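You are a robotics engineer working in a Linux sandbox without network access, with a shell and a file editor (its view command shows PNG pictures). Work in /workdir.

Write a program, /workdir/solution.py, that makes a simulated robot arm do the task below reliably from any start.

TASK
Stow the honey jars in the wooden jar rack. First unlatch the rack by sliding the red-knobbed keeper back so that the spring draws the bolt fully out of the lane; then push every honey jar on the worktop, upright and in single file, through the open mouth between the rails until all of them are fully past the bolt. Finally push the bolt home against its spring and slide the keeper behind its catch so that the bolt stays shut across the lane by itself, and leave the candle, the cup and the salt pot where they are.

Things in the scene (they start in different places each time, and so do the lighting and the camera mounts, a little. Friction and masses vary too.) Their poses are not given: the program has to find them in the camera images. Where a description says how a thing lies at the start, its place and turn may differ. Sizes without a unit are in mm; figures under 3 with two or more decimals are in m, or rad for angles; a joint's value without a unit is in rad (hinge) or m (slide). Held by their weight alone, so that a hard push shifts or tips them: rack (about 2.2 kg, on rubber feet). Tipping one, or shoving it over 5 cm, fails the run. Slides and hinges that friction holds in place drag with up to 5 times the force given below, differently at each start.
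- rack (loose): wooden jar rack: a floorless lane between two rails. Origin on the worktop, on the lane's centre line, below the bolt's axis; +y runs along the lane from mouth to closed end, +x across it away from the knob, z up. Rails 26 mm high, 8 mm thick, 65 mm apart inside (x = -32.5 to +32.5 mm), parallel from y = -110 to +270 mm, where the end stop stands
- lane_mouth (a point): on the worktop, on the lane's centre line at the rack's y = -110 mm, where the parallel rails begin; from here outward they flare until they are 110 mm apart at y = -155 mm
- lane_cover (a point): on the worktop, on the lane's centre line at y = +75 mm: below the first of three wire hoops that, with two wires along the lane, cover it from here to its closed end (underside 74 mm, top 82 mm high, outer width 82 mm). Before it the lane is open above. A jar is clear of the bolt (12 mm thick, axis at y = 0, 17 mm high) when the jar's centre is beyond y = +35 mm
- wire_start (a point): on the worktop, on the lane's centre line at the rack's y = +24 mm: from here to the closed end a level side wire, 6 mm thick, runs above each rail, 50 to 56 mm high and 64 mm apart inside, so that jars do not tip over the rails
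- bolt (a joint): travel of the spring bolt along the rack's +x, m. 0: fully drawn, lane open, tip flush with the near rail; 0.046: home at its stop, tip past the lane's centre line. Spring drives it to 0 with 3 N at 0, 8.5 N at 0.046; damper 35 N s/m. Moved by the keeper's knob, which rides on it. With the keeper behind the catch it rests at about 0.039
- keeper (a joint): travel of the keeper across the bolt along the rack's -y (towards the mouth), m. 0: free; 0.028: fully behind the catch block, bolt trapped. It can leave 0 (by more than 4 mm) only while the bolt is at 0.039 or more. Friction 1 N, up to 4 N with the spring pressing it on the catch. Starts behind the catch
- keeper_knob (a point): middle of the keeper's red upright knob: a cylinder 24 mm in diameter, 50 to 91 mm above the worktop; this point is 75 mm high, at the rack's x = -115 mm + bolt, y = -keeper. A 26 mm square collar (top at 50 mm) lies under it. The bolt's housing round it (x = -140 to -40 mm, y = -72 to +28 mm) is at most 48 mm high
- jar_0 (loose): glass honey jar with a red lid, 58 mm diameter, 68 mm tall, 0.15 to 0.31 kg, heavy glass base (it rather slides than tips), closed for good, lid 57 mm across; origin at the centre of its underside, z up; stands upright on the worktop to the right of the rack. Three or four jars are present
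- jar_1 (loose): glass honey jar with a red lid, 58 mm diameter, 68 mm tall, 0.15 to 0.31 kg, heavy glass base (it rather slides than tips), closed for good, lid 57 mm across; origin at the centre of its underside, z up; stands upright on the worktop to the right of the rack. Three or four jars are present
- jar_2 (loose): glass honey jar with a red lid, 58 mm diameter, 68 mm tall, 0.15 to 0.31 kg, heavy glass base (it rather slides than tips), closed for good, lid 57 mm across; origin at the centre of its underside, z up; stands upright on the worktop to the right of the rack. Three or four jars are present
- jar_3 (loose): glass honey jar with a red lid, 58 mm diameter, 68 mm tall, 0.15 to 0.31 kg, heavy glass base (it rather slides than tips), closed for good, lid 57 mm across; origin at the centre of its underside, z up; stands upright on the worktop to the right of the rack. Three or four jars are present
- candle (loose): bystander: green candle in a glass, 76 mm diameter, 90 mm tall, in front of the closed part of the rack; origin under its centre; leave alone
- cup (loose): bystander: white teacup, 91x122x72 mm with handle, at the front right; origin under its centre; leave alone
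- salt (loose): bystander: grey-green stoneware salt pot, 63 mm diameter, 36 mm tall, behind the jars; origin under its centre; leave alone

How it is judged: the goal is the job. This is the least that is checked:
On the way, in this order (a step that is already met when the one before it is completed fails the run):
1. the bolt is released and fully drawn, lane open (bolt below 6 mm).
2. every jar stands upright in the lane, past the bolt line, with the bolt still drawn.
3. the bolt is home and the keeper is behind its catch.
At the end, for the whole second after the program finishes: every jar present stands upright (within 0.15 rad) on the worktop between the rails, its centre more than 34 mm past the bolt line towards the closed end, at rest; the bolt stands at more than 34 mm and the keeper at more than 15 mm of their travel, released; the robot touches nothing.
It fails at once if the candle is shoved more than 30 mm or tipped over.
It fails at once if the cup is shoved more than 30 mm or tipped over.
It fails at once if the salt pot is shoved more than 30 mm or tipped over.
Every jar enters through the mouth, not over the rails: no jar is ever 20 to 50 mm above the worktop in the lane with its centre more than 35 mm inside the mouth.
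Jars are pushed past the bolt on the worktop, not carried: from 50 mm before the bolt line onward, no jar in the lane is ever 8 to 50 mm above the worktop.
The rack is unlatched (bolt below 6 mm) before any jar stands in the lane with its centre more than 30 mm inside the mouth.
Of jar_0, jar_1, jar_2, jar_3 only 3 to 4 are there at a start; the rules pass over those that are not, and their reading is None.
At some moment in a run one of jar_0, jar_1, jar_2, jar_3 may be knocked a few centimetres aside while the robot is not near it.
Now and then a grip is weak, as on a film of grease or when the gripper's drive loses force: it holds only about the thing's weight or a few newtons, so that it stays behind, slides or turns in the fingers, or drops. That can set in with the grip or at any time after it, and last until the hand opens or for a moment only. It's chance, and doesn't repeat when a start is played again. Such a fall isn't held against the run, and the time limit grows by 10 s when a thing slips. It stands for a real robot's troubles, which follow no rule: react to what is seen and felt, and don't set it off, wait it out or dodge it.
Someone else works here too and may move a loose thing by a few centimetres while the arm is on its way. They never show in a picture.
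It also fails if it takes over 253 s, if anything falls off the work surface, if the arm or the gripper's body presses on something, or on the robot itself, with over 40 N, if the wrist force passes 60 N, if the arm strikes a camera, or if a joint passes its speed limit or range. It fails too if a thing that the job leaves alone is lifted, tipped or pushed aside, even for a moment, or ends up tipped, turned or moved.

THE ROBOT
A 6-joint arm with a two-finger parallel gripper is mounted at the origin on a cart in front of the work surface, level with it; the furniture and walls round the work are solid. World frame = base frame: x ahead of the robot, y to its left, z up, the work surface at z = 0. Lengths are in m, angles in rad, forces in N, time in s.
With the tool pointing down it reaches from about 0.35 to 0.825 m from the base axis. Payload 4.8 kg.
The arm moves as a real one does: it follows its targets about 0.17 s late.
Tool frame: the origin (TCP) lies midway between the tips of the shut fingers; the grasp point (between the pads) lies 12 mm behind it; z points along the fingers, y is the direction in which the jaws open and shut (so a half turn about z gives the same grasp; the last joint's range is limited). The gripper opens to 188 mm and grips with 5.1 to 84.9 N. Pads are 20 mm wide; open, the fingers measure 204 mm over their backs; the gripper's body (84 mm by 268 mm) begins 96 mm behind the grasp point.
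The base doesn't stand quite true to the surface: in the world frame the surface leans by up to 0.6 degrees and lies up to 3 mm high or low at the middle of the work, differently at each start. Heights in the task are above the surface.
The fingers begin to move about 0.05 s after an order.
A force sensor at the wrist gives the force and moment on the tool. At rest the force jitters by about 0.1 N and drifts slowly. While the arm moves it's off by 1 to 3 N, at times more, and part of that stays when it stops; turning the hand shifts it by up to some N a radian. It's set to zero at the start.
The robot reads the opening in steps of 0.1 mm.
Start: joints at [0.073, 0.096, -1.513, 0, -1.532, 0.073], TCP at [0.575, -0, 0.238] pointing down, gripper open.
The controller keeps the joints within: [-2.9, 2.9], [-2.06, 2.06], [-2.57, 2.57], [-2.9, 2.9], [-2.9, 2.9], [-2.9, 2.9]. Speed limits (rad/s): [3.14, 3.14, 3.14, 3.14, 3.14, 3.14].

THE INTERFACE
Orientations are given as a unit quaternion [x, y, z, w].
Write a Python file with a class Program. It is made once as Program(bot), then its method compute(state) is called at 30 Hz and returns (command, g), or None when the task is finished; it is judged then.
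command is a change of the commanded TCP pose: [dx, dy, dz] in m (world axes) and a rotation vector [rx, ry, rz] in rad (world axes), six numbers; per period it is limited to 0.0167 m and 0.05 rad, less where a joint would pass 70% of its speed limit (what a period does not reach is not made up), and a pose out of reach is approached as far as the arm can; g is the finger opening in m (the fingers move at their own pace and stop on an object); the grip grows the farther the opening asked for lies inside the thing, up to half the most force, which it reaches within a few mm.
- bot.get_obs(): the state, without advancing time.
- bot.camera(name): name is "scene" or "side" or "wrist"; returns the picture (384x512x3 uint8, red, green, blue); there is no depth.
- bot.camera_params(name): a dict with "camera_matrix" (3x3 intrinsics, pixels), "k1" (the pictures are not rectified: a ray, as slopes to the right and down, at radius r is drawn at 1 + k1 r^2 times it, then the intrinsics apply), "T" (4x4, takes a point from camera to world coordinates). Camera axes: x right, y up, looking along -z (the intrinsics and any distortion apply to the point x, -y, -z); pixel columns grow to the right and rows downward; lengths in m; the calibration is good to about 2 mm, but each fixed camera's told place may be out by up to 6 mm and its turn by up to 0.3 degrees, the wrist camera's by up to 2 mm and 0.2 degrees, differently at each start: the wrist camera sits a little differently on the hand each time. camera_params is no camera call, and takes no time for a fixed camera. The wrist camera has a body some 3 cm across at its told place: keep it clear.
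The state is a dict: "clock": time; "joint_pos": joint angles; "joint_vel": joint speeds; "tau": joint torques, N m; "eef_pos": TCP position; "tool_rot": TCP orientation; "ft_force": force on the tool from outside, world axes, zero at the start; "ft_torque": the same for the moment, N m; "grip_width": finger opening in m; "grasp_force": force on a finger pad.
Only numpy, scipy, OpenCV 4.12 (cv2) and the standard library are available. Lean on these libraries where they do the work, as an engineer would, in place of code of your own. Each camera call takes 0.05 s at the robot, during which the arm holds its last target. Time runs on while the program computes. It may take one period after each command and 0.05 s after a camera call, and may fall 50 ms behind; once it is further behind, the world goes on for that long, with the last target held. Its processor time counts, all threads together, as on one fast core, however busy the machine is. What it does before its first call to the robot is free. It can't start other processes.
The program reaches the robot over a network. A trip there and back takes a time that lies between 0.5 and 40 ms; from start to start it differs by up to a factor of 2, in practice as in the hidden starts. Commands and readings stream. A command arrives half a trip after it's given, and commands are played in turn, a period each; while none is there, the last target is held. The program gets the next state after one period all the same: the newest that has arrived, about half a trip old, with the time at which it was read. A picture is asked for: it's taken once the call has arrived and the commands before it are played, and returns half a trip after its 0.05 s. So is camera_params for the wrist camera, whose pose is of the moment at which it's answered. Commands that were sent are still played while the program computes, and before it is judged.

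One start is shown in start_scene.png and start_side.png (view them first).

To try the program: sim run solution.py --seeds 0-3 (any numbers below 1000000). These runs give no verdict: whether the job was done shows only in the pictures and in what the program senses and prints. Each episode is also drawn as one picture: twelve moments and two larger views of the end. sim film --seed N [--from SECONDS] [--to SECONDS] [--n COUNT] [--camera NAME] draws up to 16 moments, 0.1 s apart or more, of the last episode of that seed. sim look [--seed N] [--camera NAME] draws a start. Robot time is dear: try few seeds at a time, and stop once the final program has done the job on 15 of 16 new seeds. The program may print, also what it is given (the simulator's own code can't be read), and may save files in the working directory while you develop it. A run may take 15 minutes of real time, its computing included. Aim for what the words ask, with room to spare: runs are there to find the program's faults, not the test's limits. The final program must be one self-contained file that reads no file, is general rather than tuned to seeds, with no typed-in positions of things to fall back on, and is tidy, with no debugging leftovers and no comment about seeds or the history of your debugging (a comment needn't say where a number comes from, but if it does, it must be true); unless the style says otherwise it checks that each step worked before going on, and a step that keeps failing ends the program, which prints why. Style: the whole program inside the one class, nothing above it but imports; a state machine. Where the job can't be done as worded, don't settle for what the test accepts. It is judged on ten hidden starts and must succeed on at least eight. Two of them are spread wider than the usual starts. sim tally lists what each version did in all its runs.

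View /workdir/start_scene.png

View /workdir/start_side.png

```bash
cd /workdir; ls -la; sim --help; sim run --help; sim look --help; sim film --help; nproc; python3 -c "import cv2,scipy,numpy;print(cv2.__version__,scipy.__version__,numpy.__version__)"
```

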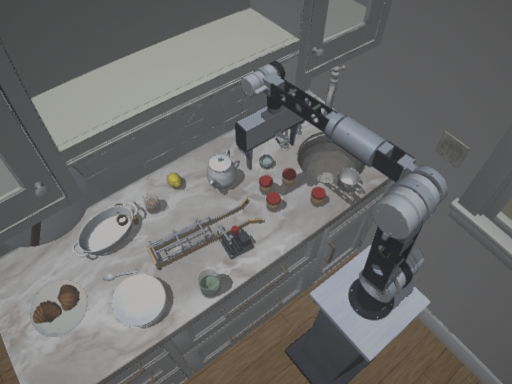

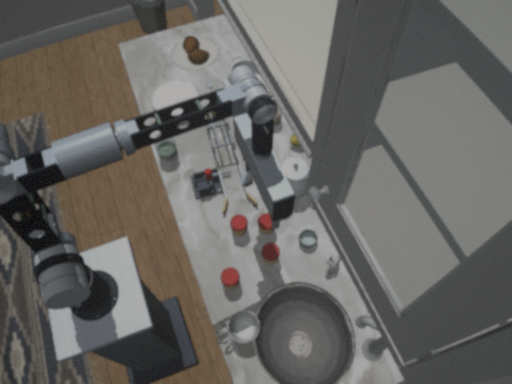

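```text
total 548
drwxr-xr-x  3 agent agent   4096 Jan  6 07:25 .
drwxr-xr-x 23 root  root    4096 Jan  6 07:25 ..
drwxr-xr-x  2 agent agent   4096 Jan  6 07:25 pics
-rw-r--r--  1 agent agent 248720 Jan  1  1970 start_scene.png
-rw-r--r--  1 agent agent 296889 Jan  1  1970 start_side.png
usage: sim [-h] {run,look,film,tally} ...

positional arguments:
  {run,look,film,tally}

options:
  -h, --help            show this help message and exit
usage: sim run [-h] [--seeds SEEDS] [--film] program

positional arguments:
  program

options:
  -h, --help     show this help message and exit
  --seeds SEEDS
  --film
usage: sim look [-h] [--seed SEED] [--camera CAMERA]

options:
  -h, --help       show this help message and exit
  --seed SEED
  --camera CAMERA
usage: sim film [-h] [--seed SEED] [--from START] [--to STOP] [--n N]
                [--camera CAMERA]

options:
  -h, --help       show this help message and exit
  --seed SEED
  --from START
  --to STOP
  --n N
  --camera CAMERA
4
4.12.0 1.16.1 2.3.5
```

```bash
cd /workdir; for s in 0 1 2; do sim look --seed $s; done; sim look --seed 0 --camera wrist; ls -la pics; python3 -c "import matplotlib; print(matplotlib.__version__)"; python3 -c "import mujoco"
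```

```text
picture: /workdir/pics/look_1.png
picture: /workdir/pics/look_2.png
picture: /workdir/pics/look_3.png
picture: /workdir/pics/look_4.png
total 1084
drwxr-xr-x 2 agent agent   4096 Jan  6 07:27 .
drwxr-xr-x 3 agent agent   4096 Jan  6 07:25 ..
-rw-r--r-- 1 agent agent 248845 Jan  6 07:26 look_1.png
-rw-r--r-- 1 agent agent 255839 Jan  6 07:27 look_2.png
-rw-r--r-- 1 agent agent 256892 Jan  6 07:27 look_3.png
-rw-r--r-- 1 agent agent 335797 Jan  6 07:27 look_4.png
Traceback (most recent call last):
  File "<string>", line 1, in <module>
    import matplotlib; print(matplotlib.__version__)
    ^^^^^^^^^^^^^^^^^
ModuleNotFoundError: No module named 'matplotlib'
```

```bash
cd /workdir; python3 -c "
import cv2,numpy as np
a=[cv2.resize(cv2.imread(f'pics/look_{i}.png'),None,fx=1.7,fy=1.7,interpolation=cv2.INTER_CUBIC) for i in (1,2,3,4)]
cv2.imwrite('m.png',np.vstack([np.hstack(a[:2]),np.hstack(a[2:])]))"
```

View /workdir/m.png

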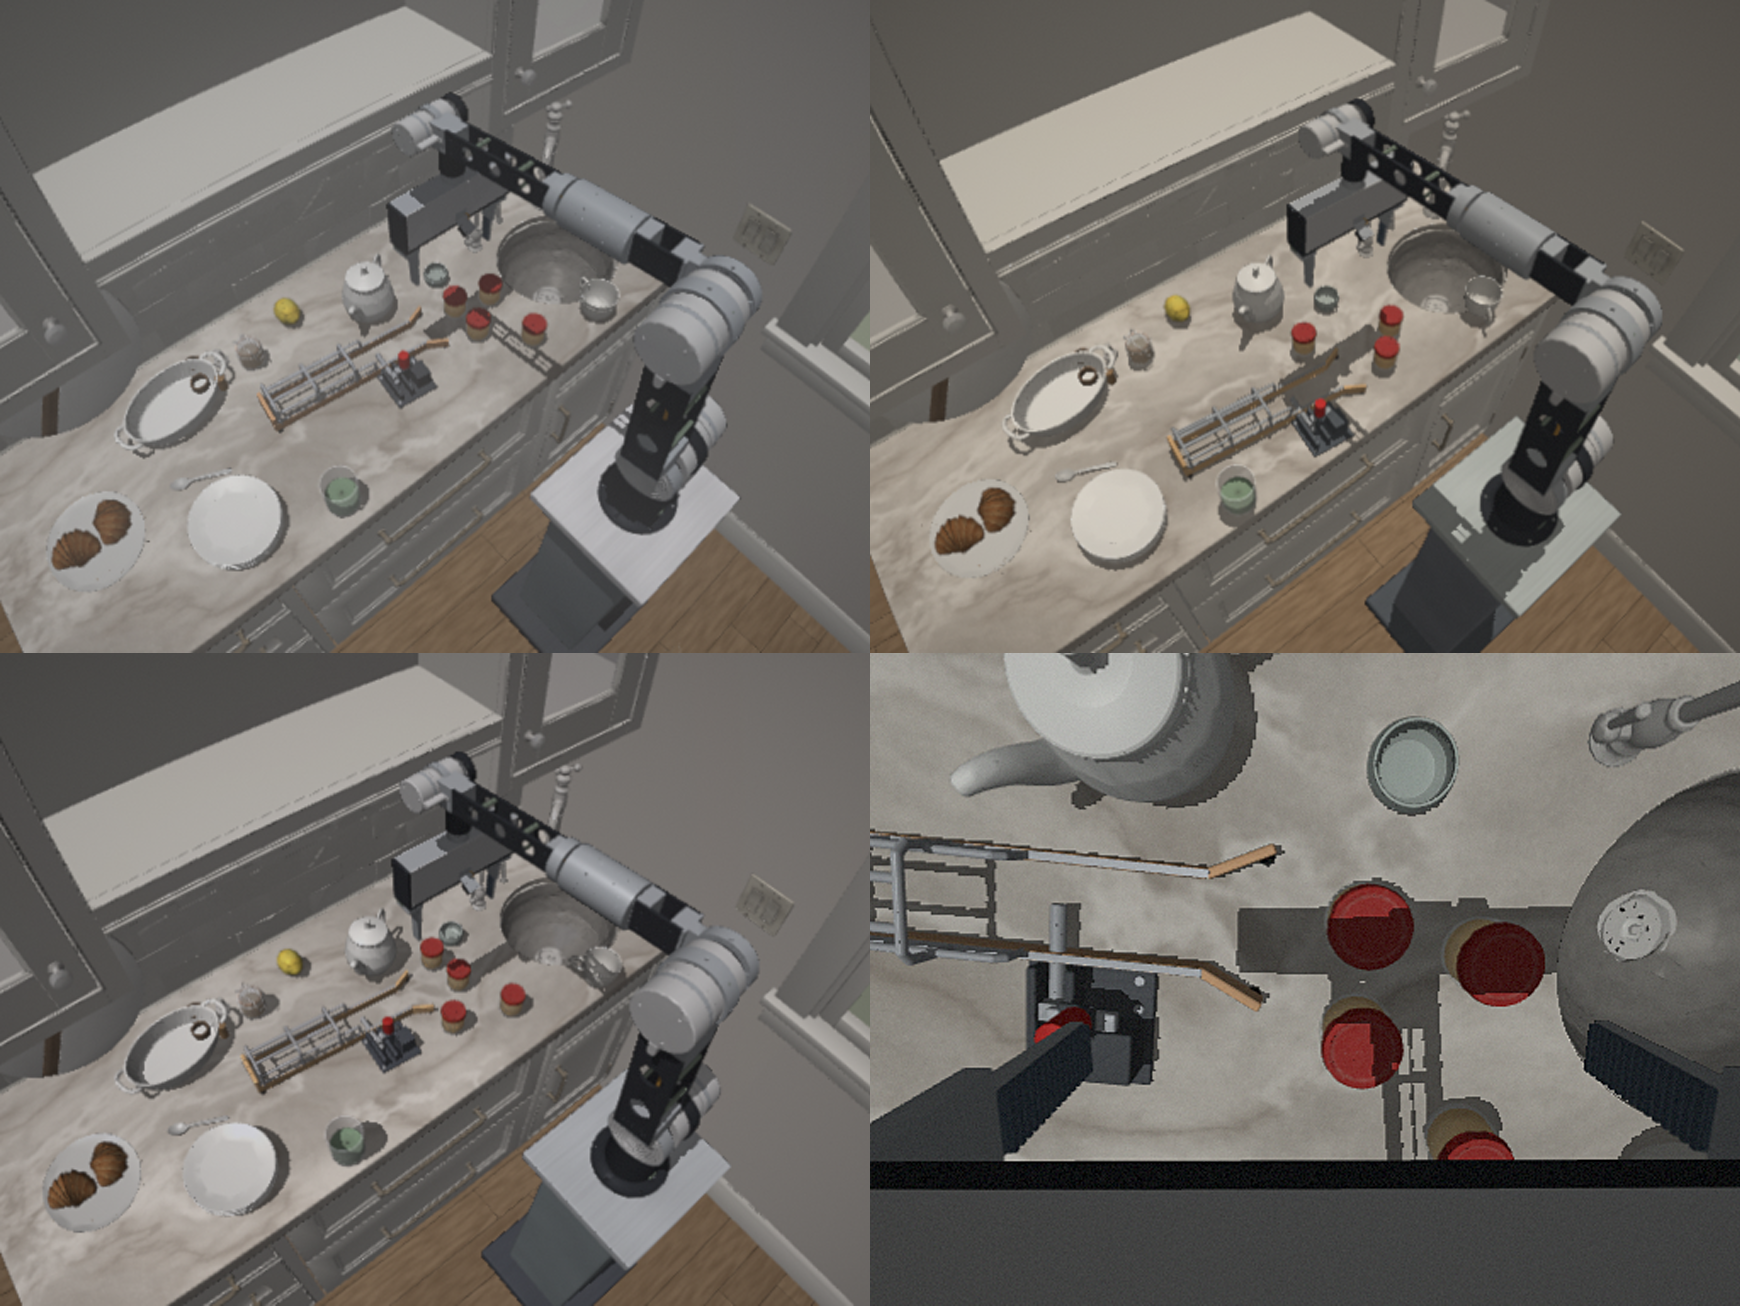

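```bash
mkdir -p /workdir/dev && cd /workdir && cat > dev/explore.py <<'E'
import numpy as np, pickle, cv2, time, os
from scipy.spatial.transform import Rotation as R
class Program:
    def __init__(s,bot):
        s.bot=bot; s.g=0.188; s.data=[]; s.gen=None
    def compute(s,st):
        s.st=st
        if s.gen is None:
            s.p=np.array(st['eef_pos']); s.R=R.from_quat(st['tool_rot']); s.R0=s.R; s.gen=s.run()
        try: return next(s.gen), s.g
        except StopIteration: return None
    def move(s,p,yaw,T=None):
        p=np.array(p); Rt=R.from_euler('z',yaw)*s.R0
        d=p-s.p; rv=(Rt*s.R.inv()).as_rotvec()
        n=int(30*max(0.4,np.linalg.norm(d)/0.2,np.linalg.norm(rv)/0.8))
        u=np.linspace(0,1,n+1); u=3*u*u-2*u**3
        for k in np.diff(u): yield np.r_[d*k,rv*k]
        s.p=p; s.R=Rt
        for i in range(12): yield np.zeros(6)
    def snap(s,cams=('wrist',)):
        for c in cams:
            s.data.append(dict(cam=c,img=s.bot.camera(c),par=s.bot.camera_params(c),st=s.st))
        print(np.round(s.st['clock'],2),np.round(s.st['eef_pos'],4),np.round(s.p,4),np.round(s.st['joint_pos'],2),np.round(s.st['ft_force'],2))
    def run(s):
        s.snap(('wrist','scene','side'))
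        np.set_printoptions(precision=4,suppress=True)
        for d in s.data: print(d['par'])
        print(s.st, s.R.as_matrix())
        for p,yaw in (([.47,-.15,.30],0),([.47,0.0,.30],0),([.47,.2,.30],0),([.52,.15,.2],0)):
            yield from s.move(p,yaw); s.snap(('wrist','scene','side'))
            s.g=0.03 if p[1]==.2 else s.g
        n=len([f for f in os.listdir('/workdir/dev') if f.startswith('ex_')])
        pickle.dump(s.data,open(f'/workdir/dev/ex_{n}.pkl','wb'))
E
time sim run dev/explore.py --seeds 0
```

```text
seed 0: ran (7.73 s, 0.07 s of it while the program computed)
  peaks (forces smoothed over 0.04 s; joint_speed as a share of its limit): {'wrist_N': 4.32, 'joint_speed': 0.19}
  printed:
    0.0 [0.5737 0.0021 0.2322] [0.5737 0.0021 0.2322] [ 0.07  0.1  -1.52  0.   -1.53  0.07] [0. 0. 0.]
    {'camera_matrix': array([[326.6269,   0.    , 249.7375],
           [  0.    , 326.6269, 192.5818],
           [  0.    ,   0.    ,   1.    ]]), 'k1': -0.004421594081623323, 'T': array([[ 0.0003,  0.9744,  0.2249,  0.6432],
           [-1.    ,  0.0012, -0.0039,  0.0167],
           [-0.0041, -0.2249,  0.9744,  0.4334],
           [ 0.    ,  0.    ,  0.    ,  1.    ]])}
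    {'camera_matrix': array([[385.9944,   0.    , 251.4769],
           [  0.    , 385.9944, 190.16  ],
           [  0.    ,   0.    ,   1.    ]]), 'k1': -0.13307520238606793, 'T': array([[-0.6466,  0.6056, -0.4639, -0.1251],
           [-0.7625, -0.5301,  0.371 ,  0.6229],
           [-0.0212,  0.5936,  0.8045,  1.2631],
           [ 0.    ,  0.    ,  0.    ,  1.    ]])}
    {'camera_matrix': array([[405.7935,   0.    , 256.5593],
           [  0.    , 405.7935, 196.8894],
           [  0.    ,   0.    ,   1.    ]]), 'k1': -0.10439062697617209, 'T': array([[ 0.9112,  0.3653, -0.1906,  0.3257],
           [-0.4117,  0.7886, -0.4568, -0.5217],
           [-0.0165,  0.4947,  0.8689,  1.2141],
           [ 0.    ,  0.    ,  0.    ,  1.    ]])}
    {'clock': 0.0, 'joint_pos': array([ 0.0739,  0.1009, -1.5195,  0.0045, -1.5285,  0.0734]), 'joint_vel': array([ 0.0029, -0.0072,  0.0094, -0.0012, -0.0042, -0.0004]), 'tau': array([ -0.1158, -22.4201,  19.6583,  -1.2322,  -0.2788,   0.0071]), 'eef_pos': array([0.5737, 0.0021, 0.2322]), 'tool_rot': array([ 1.    ,  0.0002, -0.0038, -0.0019]), 'ft_force': array([0., 0., 0.]), 'ft_torque': array([-0.0001, -0.0008,  0.0005]), 'grasp_force': 0.0, 'grip_width': 0.188136} [[ 1.      0.0003 -0.0076]
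     [ 0.0004 -1.      0.0039]
     [-0.0076 -0.0039 -1.    ]]
    1.64 [ 0.4704 -0.1526  0.3062] [ 0.47 -0.15  0.3 ] [-0.23 -0.11 -1.59 -0.   -1.66 -0.23] [-0.24  0.49 -1.55]
    3.07 [ 0.4722 -0.0008  0.3062] [0.47 0.   0.3 ] [ 0.09 -0.17 -1.64  0.   -1.66  0.08] [-0.12  0.5  -1.74]
    4.76 [0.4708 0.1968 0.3062] [0.47 0.2  0.3 ] [ 0.48 -0.07 -1.55 -0.   -1.66  0.48] [-0.65  0.13 -1.68]
    6.05 [0.5216 0.1486 0.2073] [0.52 0.15 0.2 ] [ 0.35  0.02 -1.65  0.   -1.47  0.35] [-0.5   0.38 -1.61]
seed 0 drawn, picture: /workdir/pics/film_1_0.png
1 run

real	1m7.723s
user	0m0.041s
sys	0m0.043s
```

```bash
cd /workdir; python3 -c "
import cv2,numpy as np,pickle
D=pickle.load(open('dev/ex_0.pkl','rb'))
a=[cv2.resize(d['img'][...,::-1],None,fx=1.8,fy=1.8,interpolation=cv2.INTER_CUBIC) for d in D if d['cam']=='wrist'][1:]
cv2.imwrite('m.png',np.vstack([np.hstack(a[:2]),np.hstack(a[2:])]))
a=[cv2.resize(d['img'][60:330,100:420,::-1],None,fx=2.8,fy=2.8,interpolation=cv2.INTER_CUBIC) for d in (D[4],D[5],D[13],D[14])]
cv2.imwrite('m2.png',np.vstack([np.hstack(a[:2]),np.hstack(a[2:])]))
"
```

View /workdir/m.png

View /workdir/m2.png

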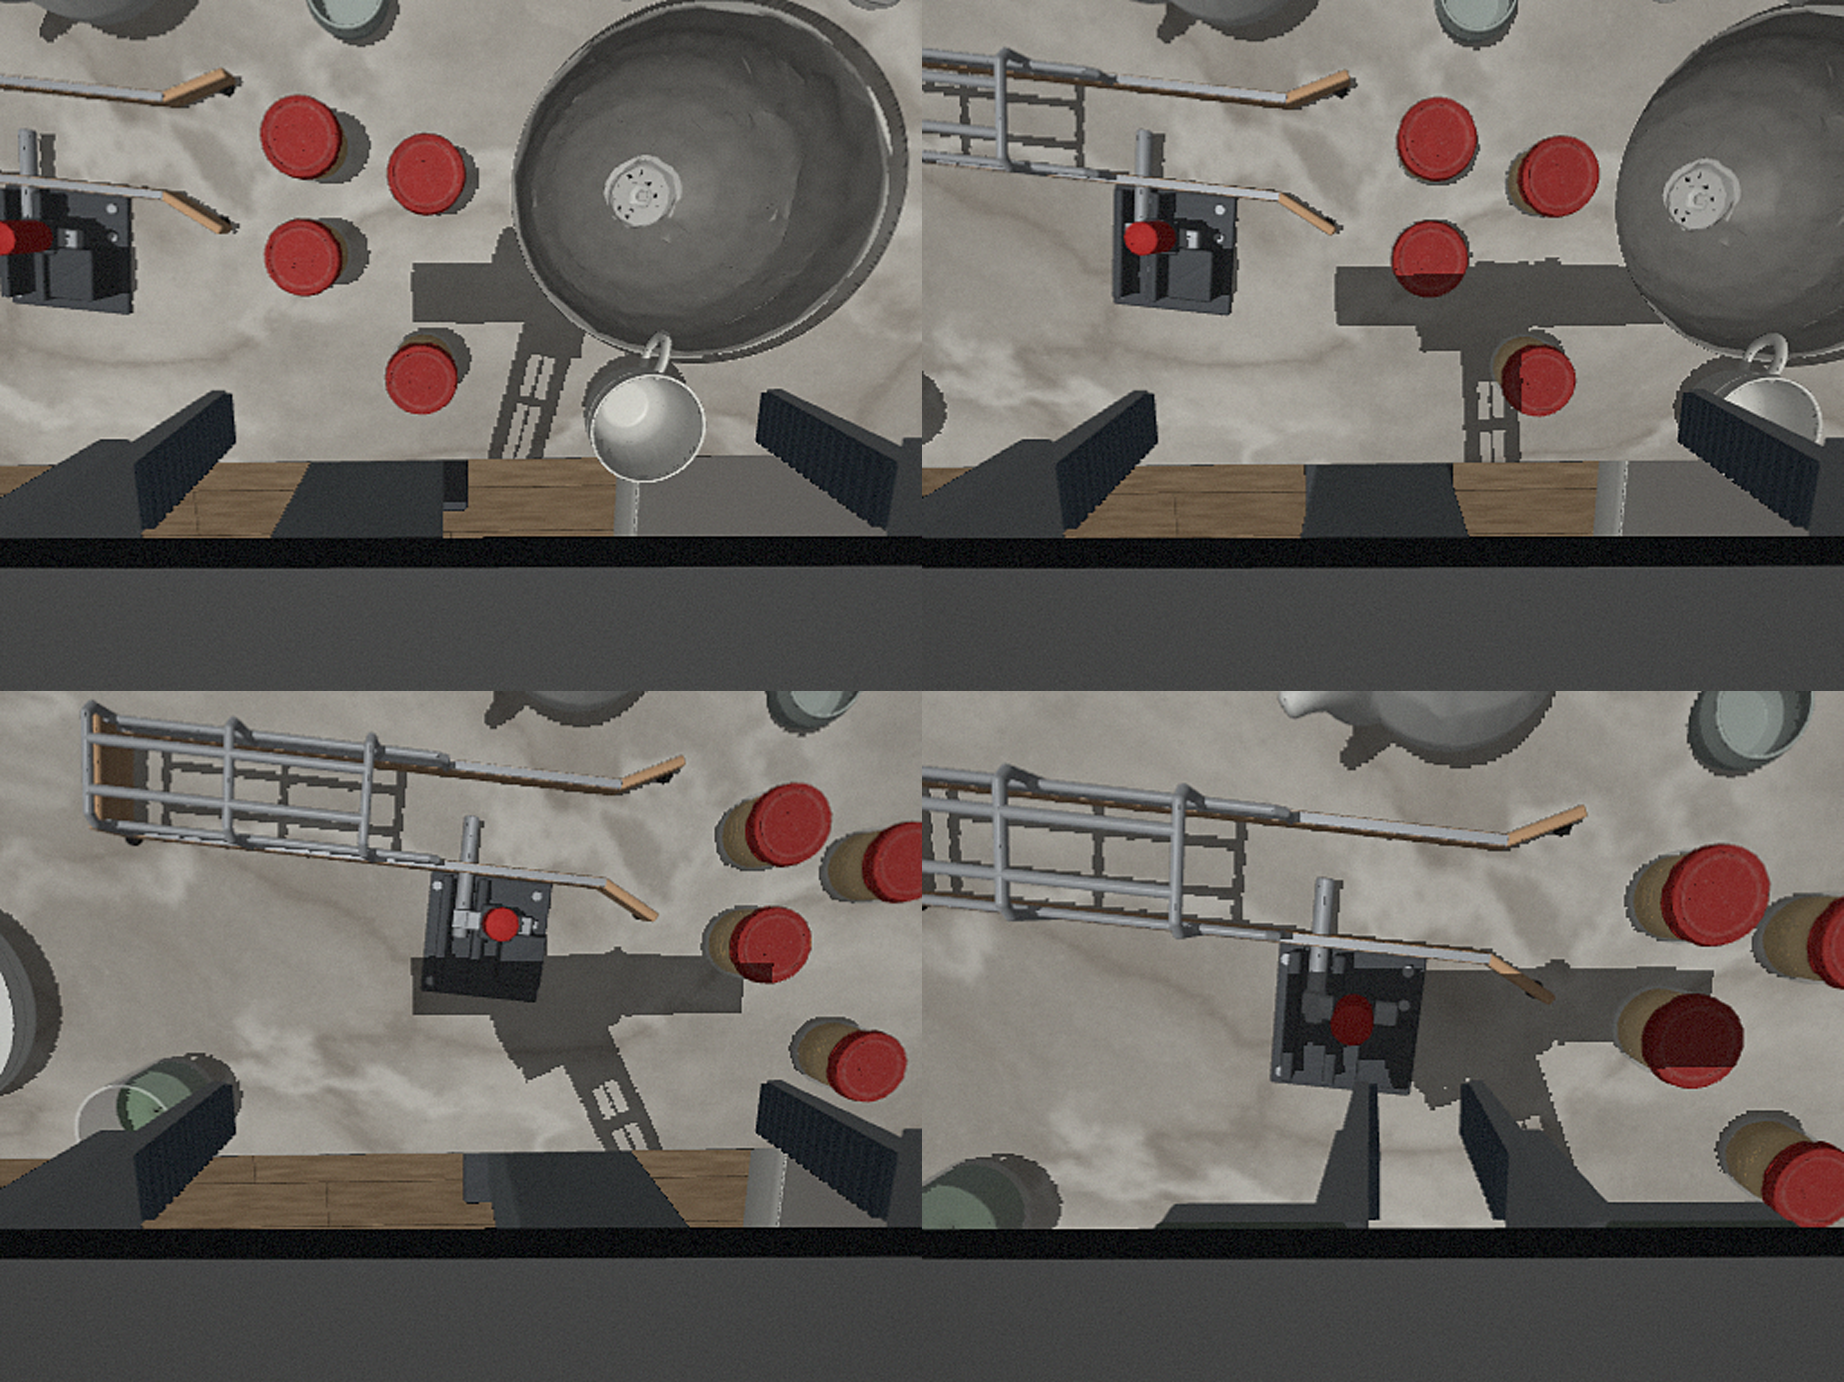

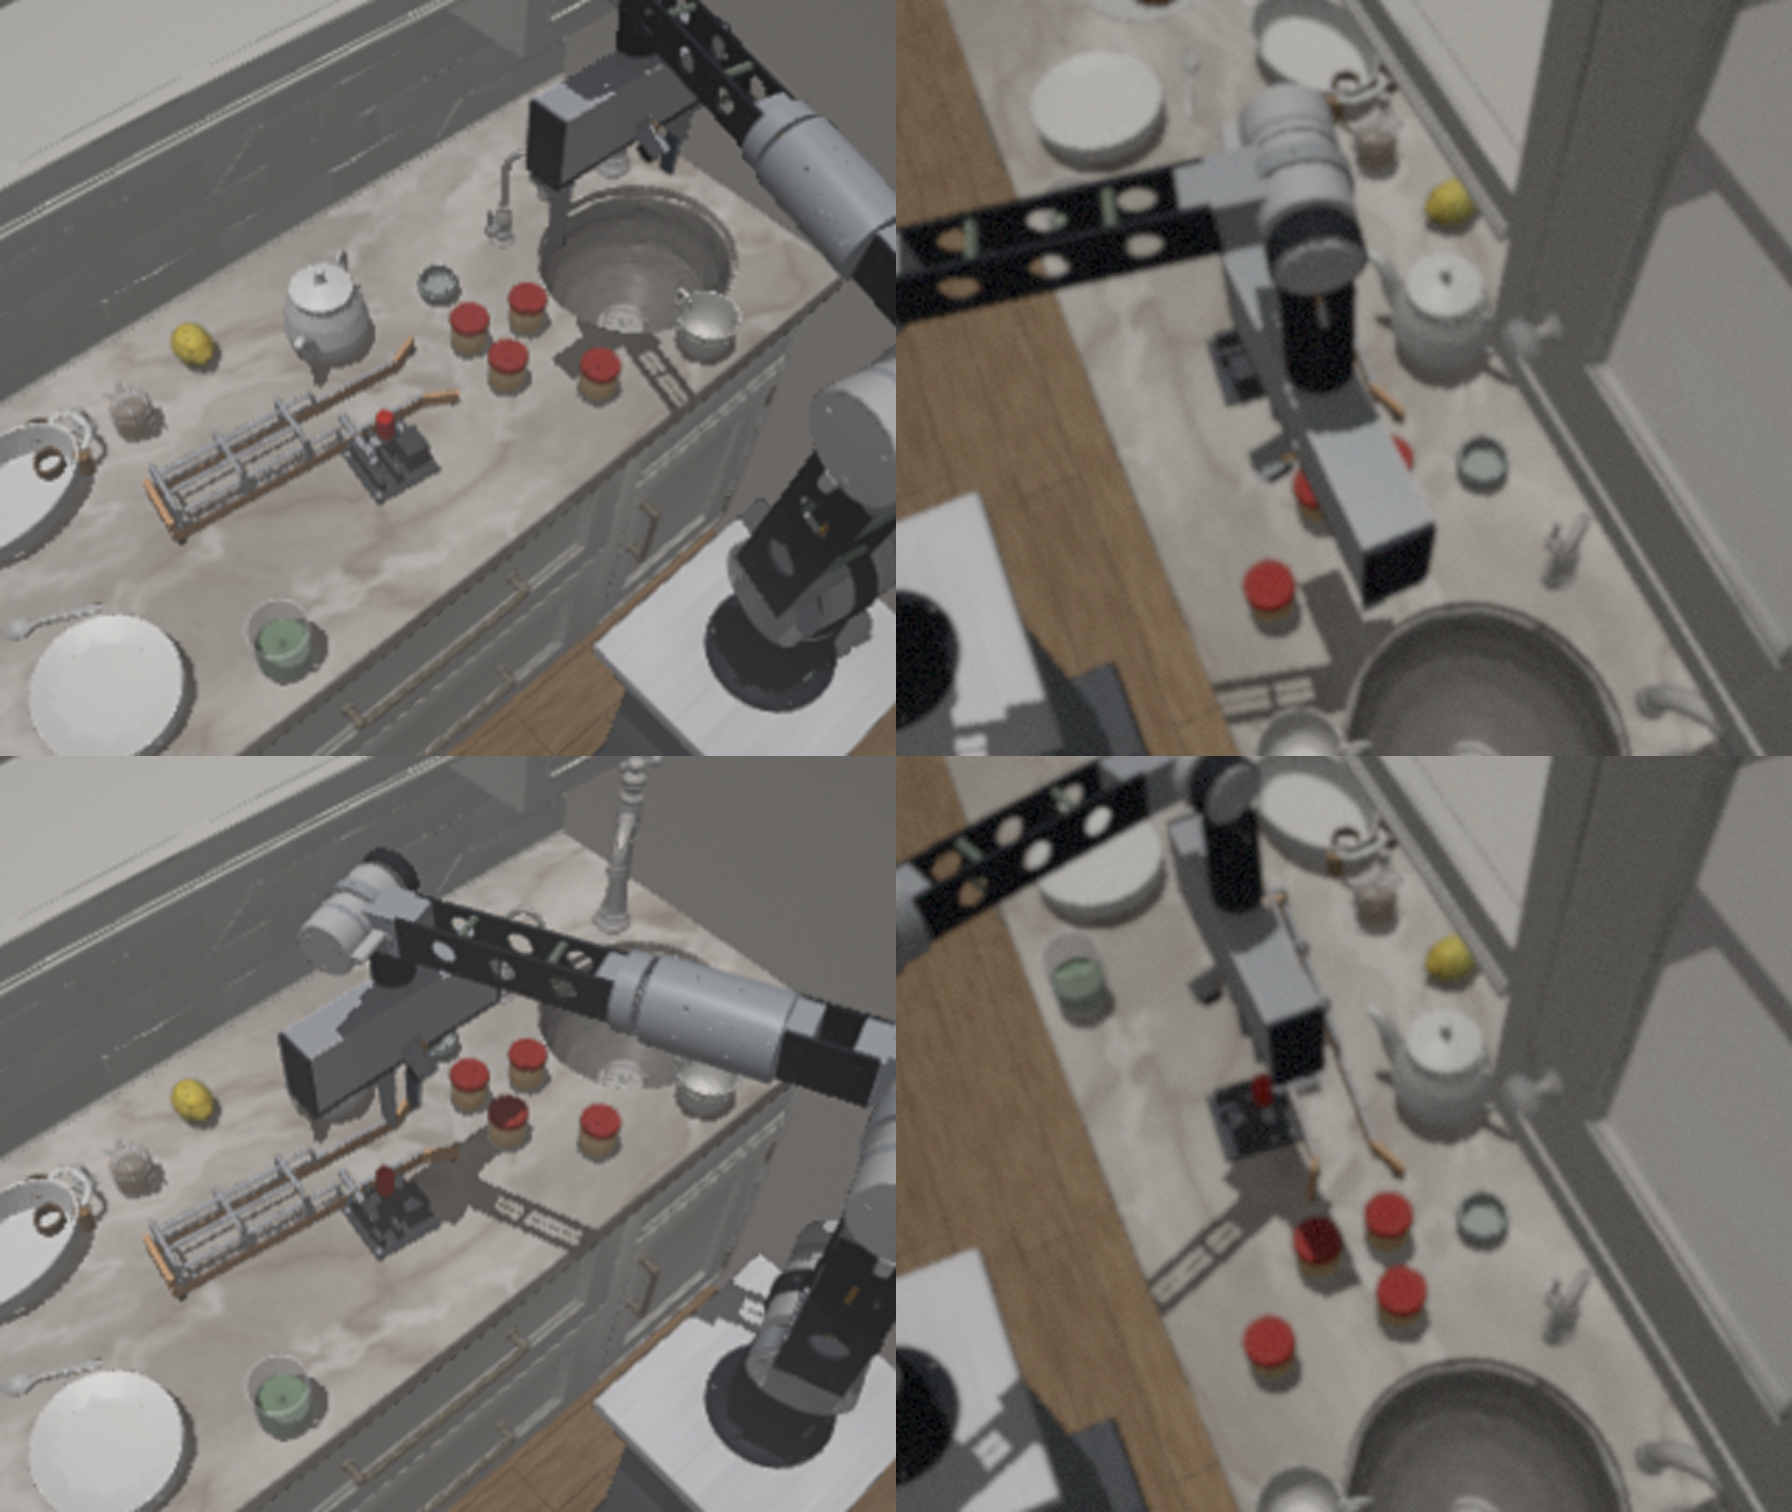

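```bash
cd /workdir; cat > dev/u.py <<'E'
import cv2,numpy as np,pickle
from scipy.spatial.transform import Rotation as R
np.set_printoptions(precision=4,suppress=True)
def ray(par,uv):
    K=np.array(par['camera_matrix']);T=np.array(par['T'])
    n=cv2.undistortPoints(np.array(uv,float).reshape(-1,1,2),K,np.array([par['k1'],0,0,0])).reshape(-1,2)
    return T[:3,3],np.c_[n[:,0],-n[:,1],-np.ones(len(n))]@T[:3,:3].T
def back(par,uv,z):
    o,d=ray(par,uv); return o+d*((z-o[2])/d[:,2])[:,None]
def proj(par,P):
    K=np.array(par['camera_matrix']);T=np.array(par['T'])
    c=(np.array(P)-T[:3,3])@T[:3,:3]; x=c[...,0]/-c[...,2]; y=c[...,1]/c[...,2]
    s=1+par['k1']*(x*x+y*y)
    return np.stack([K[0,0]*x*s+K[0,2],K[1,1]*y*s+K[1,2]],-1)
def tri(obs):
    A=0;b=0
    for par,uv in obs:
        o,d=ray(par,[uv]);d=d[0]/np.linalg.norm(d[0]);M=np.eye(3)-np.outer(d,d);A=A+M;b=b+M@o
    return np.linalg.solve(A,b)
def ortho(d,z,x0=.25,x1=.9,y0=-.5,y1=.55,res=.001):
    X,Y=np.meshgrid(np.arange(x1,x0,-res),np.arange(y1,y0,-res),indexing='ij')
    uv=proj(d['par'],np.stack([X,Y,np.full_like(X,z)],-1)).astype('f4')
    return cv2.remap(d['img'],uv[...,0],uv[...,1],cv2.INTER_LINEAR)
E
cat > dev/a.py <<'E'
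from u import *
D=pickle.load(open('dev/ex_0.pkl','rb'))
def tool(d):
    T=np.eye(4);T[:3,:3]=R.from_quat(d['st']['tool_rot']).as_matrix();T[:3,3]=d['st']['eef_pos']
    return dict(d['par'],T=np.linalg.inv(T)@d['par']['T'])
for d in D[::3]: print(tool(d)['T'][:3,3],d['st']['grip_width'])
def pl(par,uv,ax,v):
    o,d=ray(par,uv); return o+d*((v-o[ax])/d[:,ax])[:,None]
p=tool(D[3])
print(pl(p,np.array([[231,393],[235,441],[135,461],[142,528]])/1.8,1,-.094))
print(pl(p,np.array([[231,393],[217,391],[135,461],[128,440],[98,440],[0,480]])/1.8,0,.010))
p=tool(D[12])
print(pl(p,(np.array([[1378,1084],[1365,1083],[1347,1141],[1335,1143],[1317,1205],[1175,1206],[1368,1218]])-[922,691])/1.8,0,.010))
f=lambda x,y:np.array([x,y])/2.8+[100,60]
print('teapot knob',tri([(D[4]['par'],f(320,275)),(D[5]['par'],f(1446-896,274))]))
print('teapot lid',tri([(D[4]['par'],f(320,291)),(D[5]['par'],f(1444-896,285))]))
print('salt',tri([(D[4]['par'],f(438,283)),(D[5]['par'],f(1482-896,462))]))
print('tap base',tri([(D[4]['par'],f(500,236)),(D[5]['par'],f(1558-896,578))]))
print('jar',tri([(D[4]['par'],f(600,365)),(D[5]['par'],f(1269-896,585))]))
cv2.imwrite('m.png',np.vstack([ortho(D[0],.0),ortho(D[4],0)])[...,::-1])
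cv2.imwrite('m2.png',np.vstack([cv2.resize(D[9]['img'][40:200,180:400],None,fx=6,fy=6,interpolation=cv2.INTER_CUBIC),cv2.resize(D[12]['img'][90:250,150:370],None,fx=6,fy=6,interpolation=cv2.INTER_CUBIC)])[...,::-1])
E
python3 dev/a.py
```

View /workdir/m.png

View /workdir/m2.png

```text
[ 0.068  -0.0153 -0.2016] 0.188136
[ 0.068  -0.0154 -0.2022] 0.18803199999999998
[ 0.0679 -0.0151 -0.2021] 0.18803199999999998
[ 0.0684 -0.0155 -0.2022] 0.18803199999999998
[ 0.068  -0.0153 -0.2016] 0.030056
[[ 0.0059 -0.094   0.0006]
 [-0.0124 -0.094   0.0006]
 [ 0.0083 -0.094  -0.0651]
 [-0.0098 -0.094  -0.0657]]
[[ 0.01   -0.0888 -0.0128]
 [ 0.01   -0.0944 -0.0104]
 [ 0.01   -0.0917 -0.0691]
 [ 0.01   -0.1008 -0.0554]
 [ 0.01   -0.1087 -0.0554]
 [ 0.01   -0.1167 -0.0797]]
[[ 0.01   -0.0131 -0.0124]
 [ 0.01   -0.0175 -0.0113]
 [ 0.01   -0.0215 -0.0617]
 [ 0.01   -0.0245 -0.063 ]
 [ 0.01   -0.0262 -0.0945]
 [ 0.01   -0.0543 -0.095 ]
 [ 0.01   -0.016  -0.0995]]
teapot knob [0.7334 0.1165 0.145 ]
teapot lid [0.7343 0.1208 0.1148]
salt [ 0.6969 -0.0641  0.0215]
tap base [ 0.7186 -0.2174 -0.0034]
jar [ 0.4106 -0.1129  0.0609]
```

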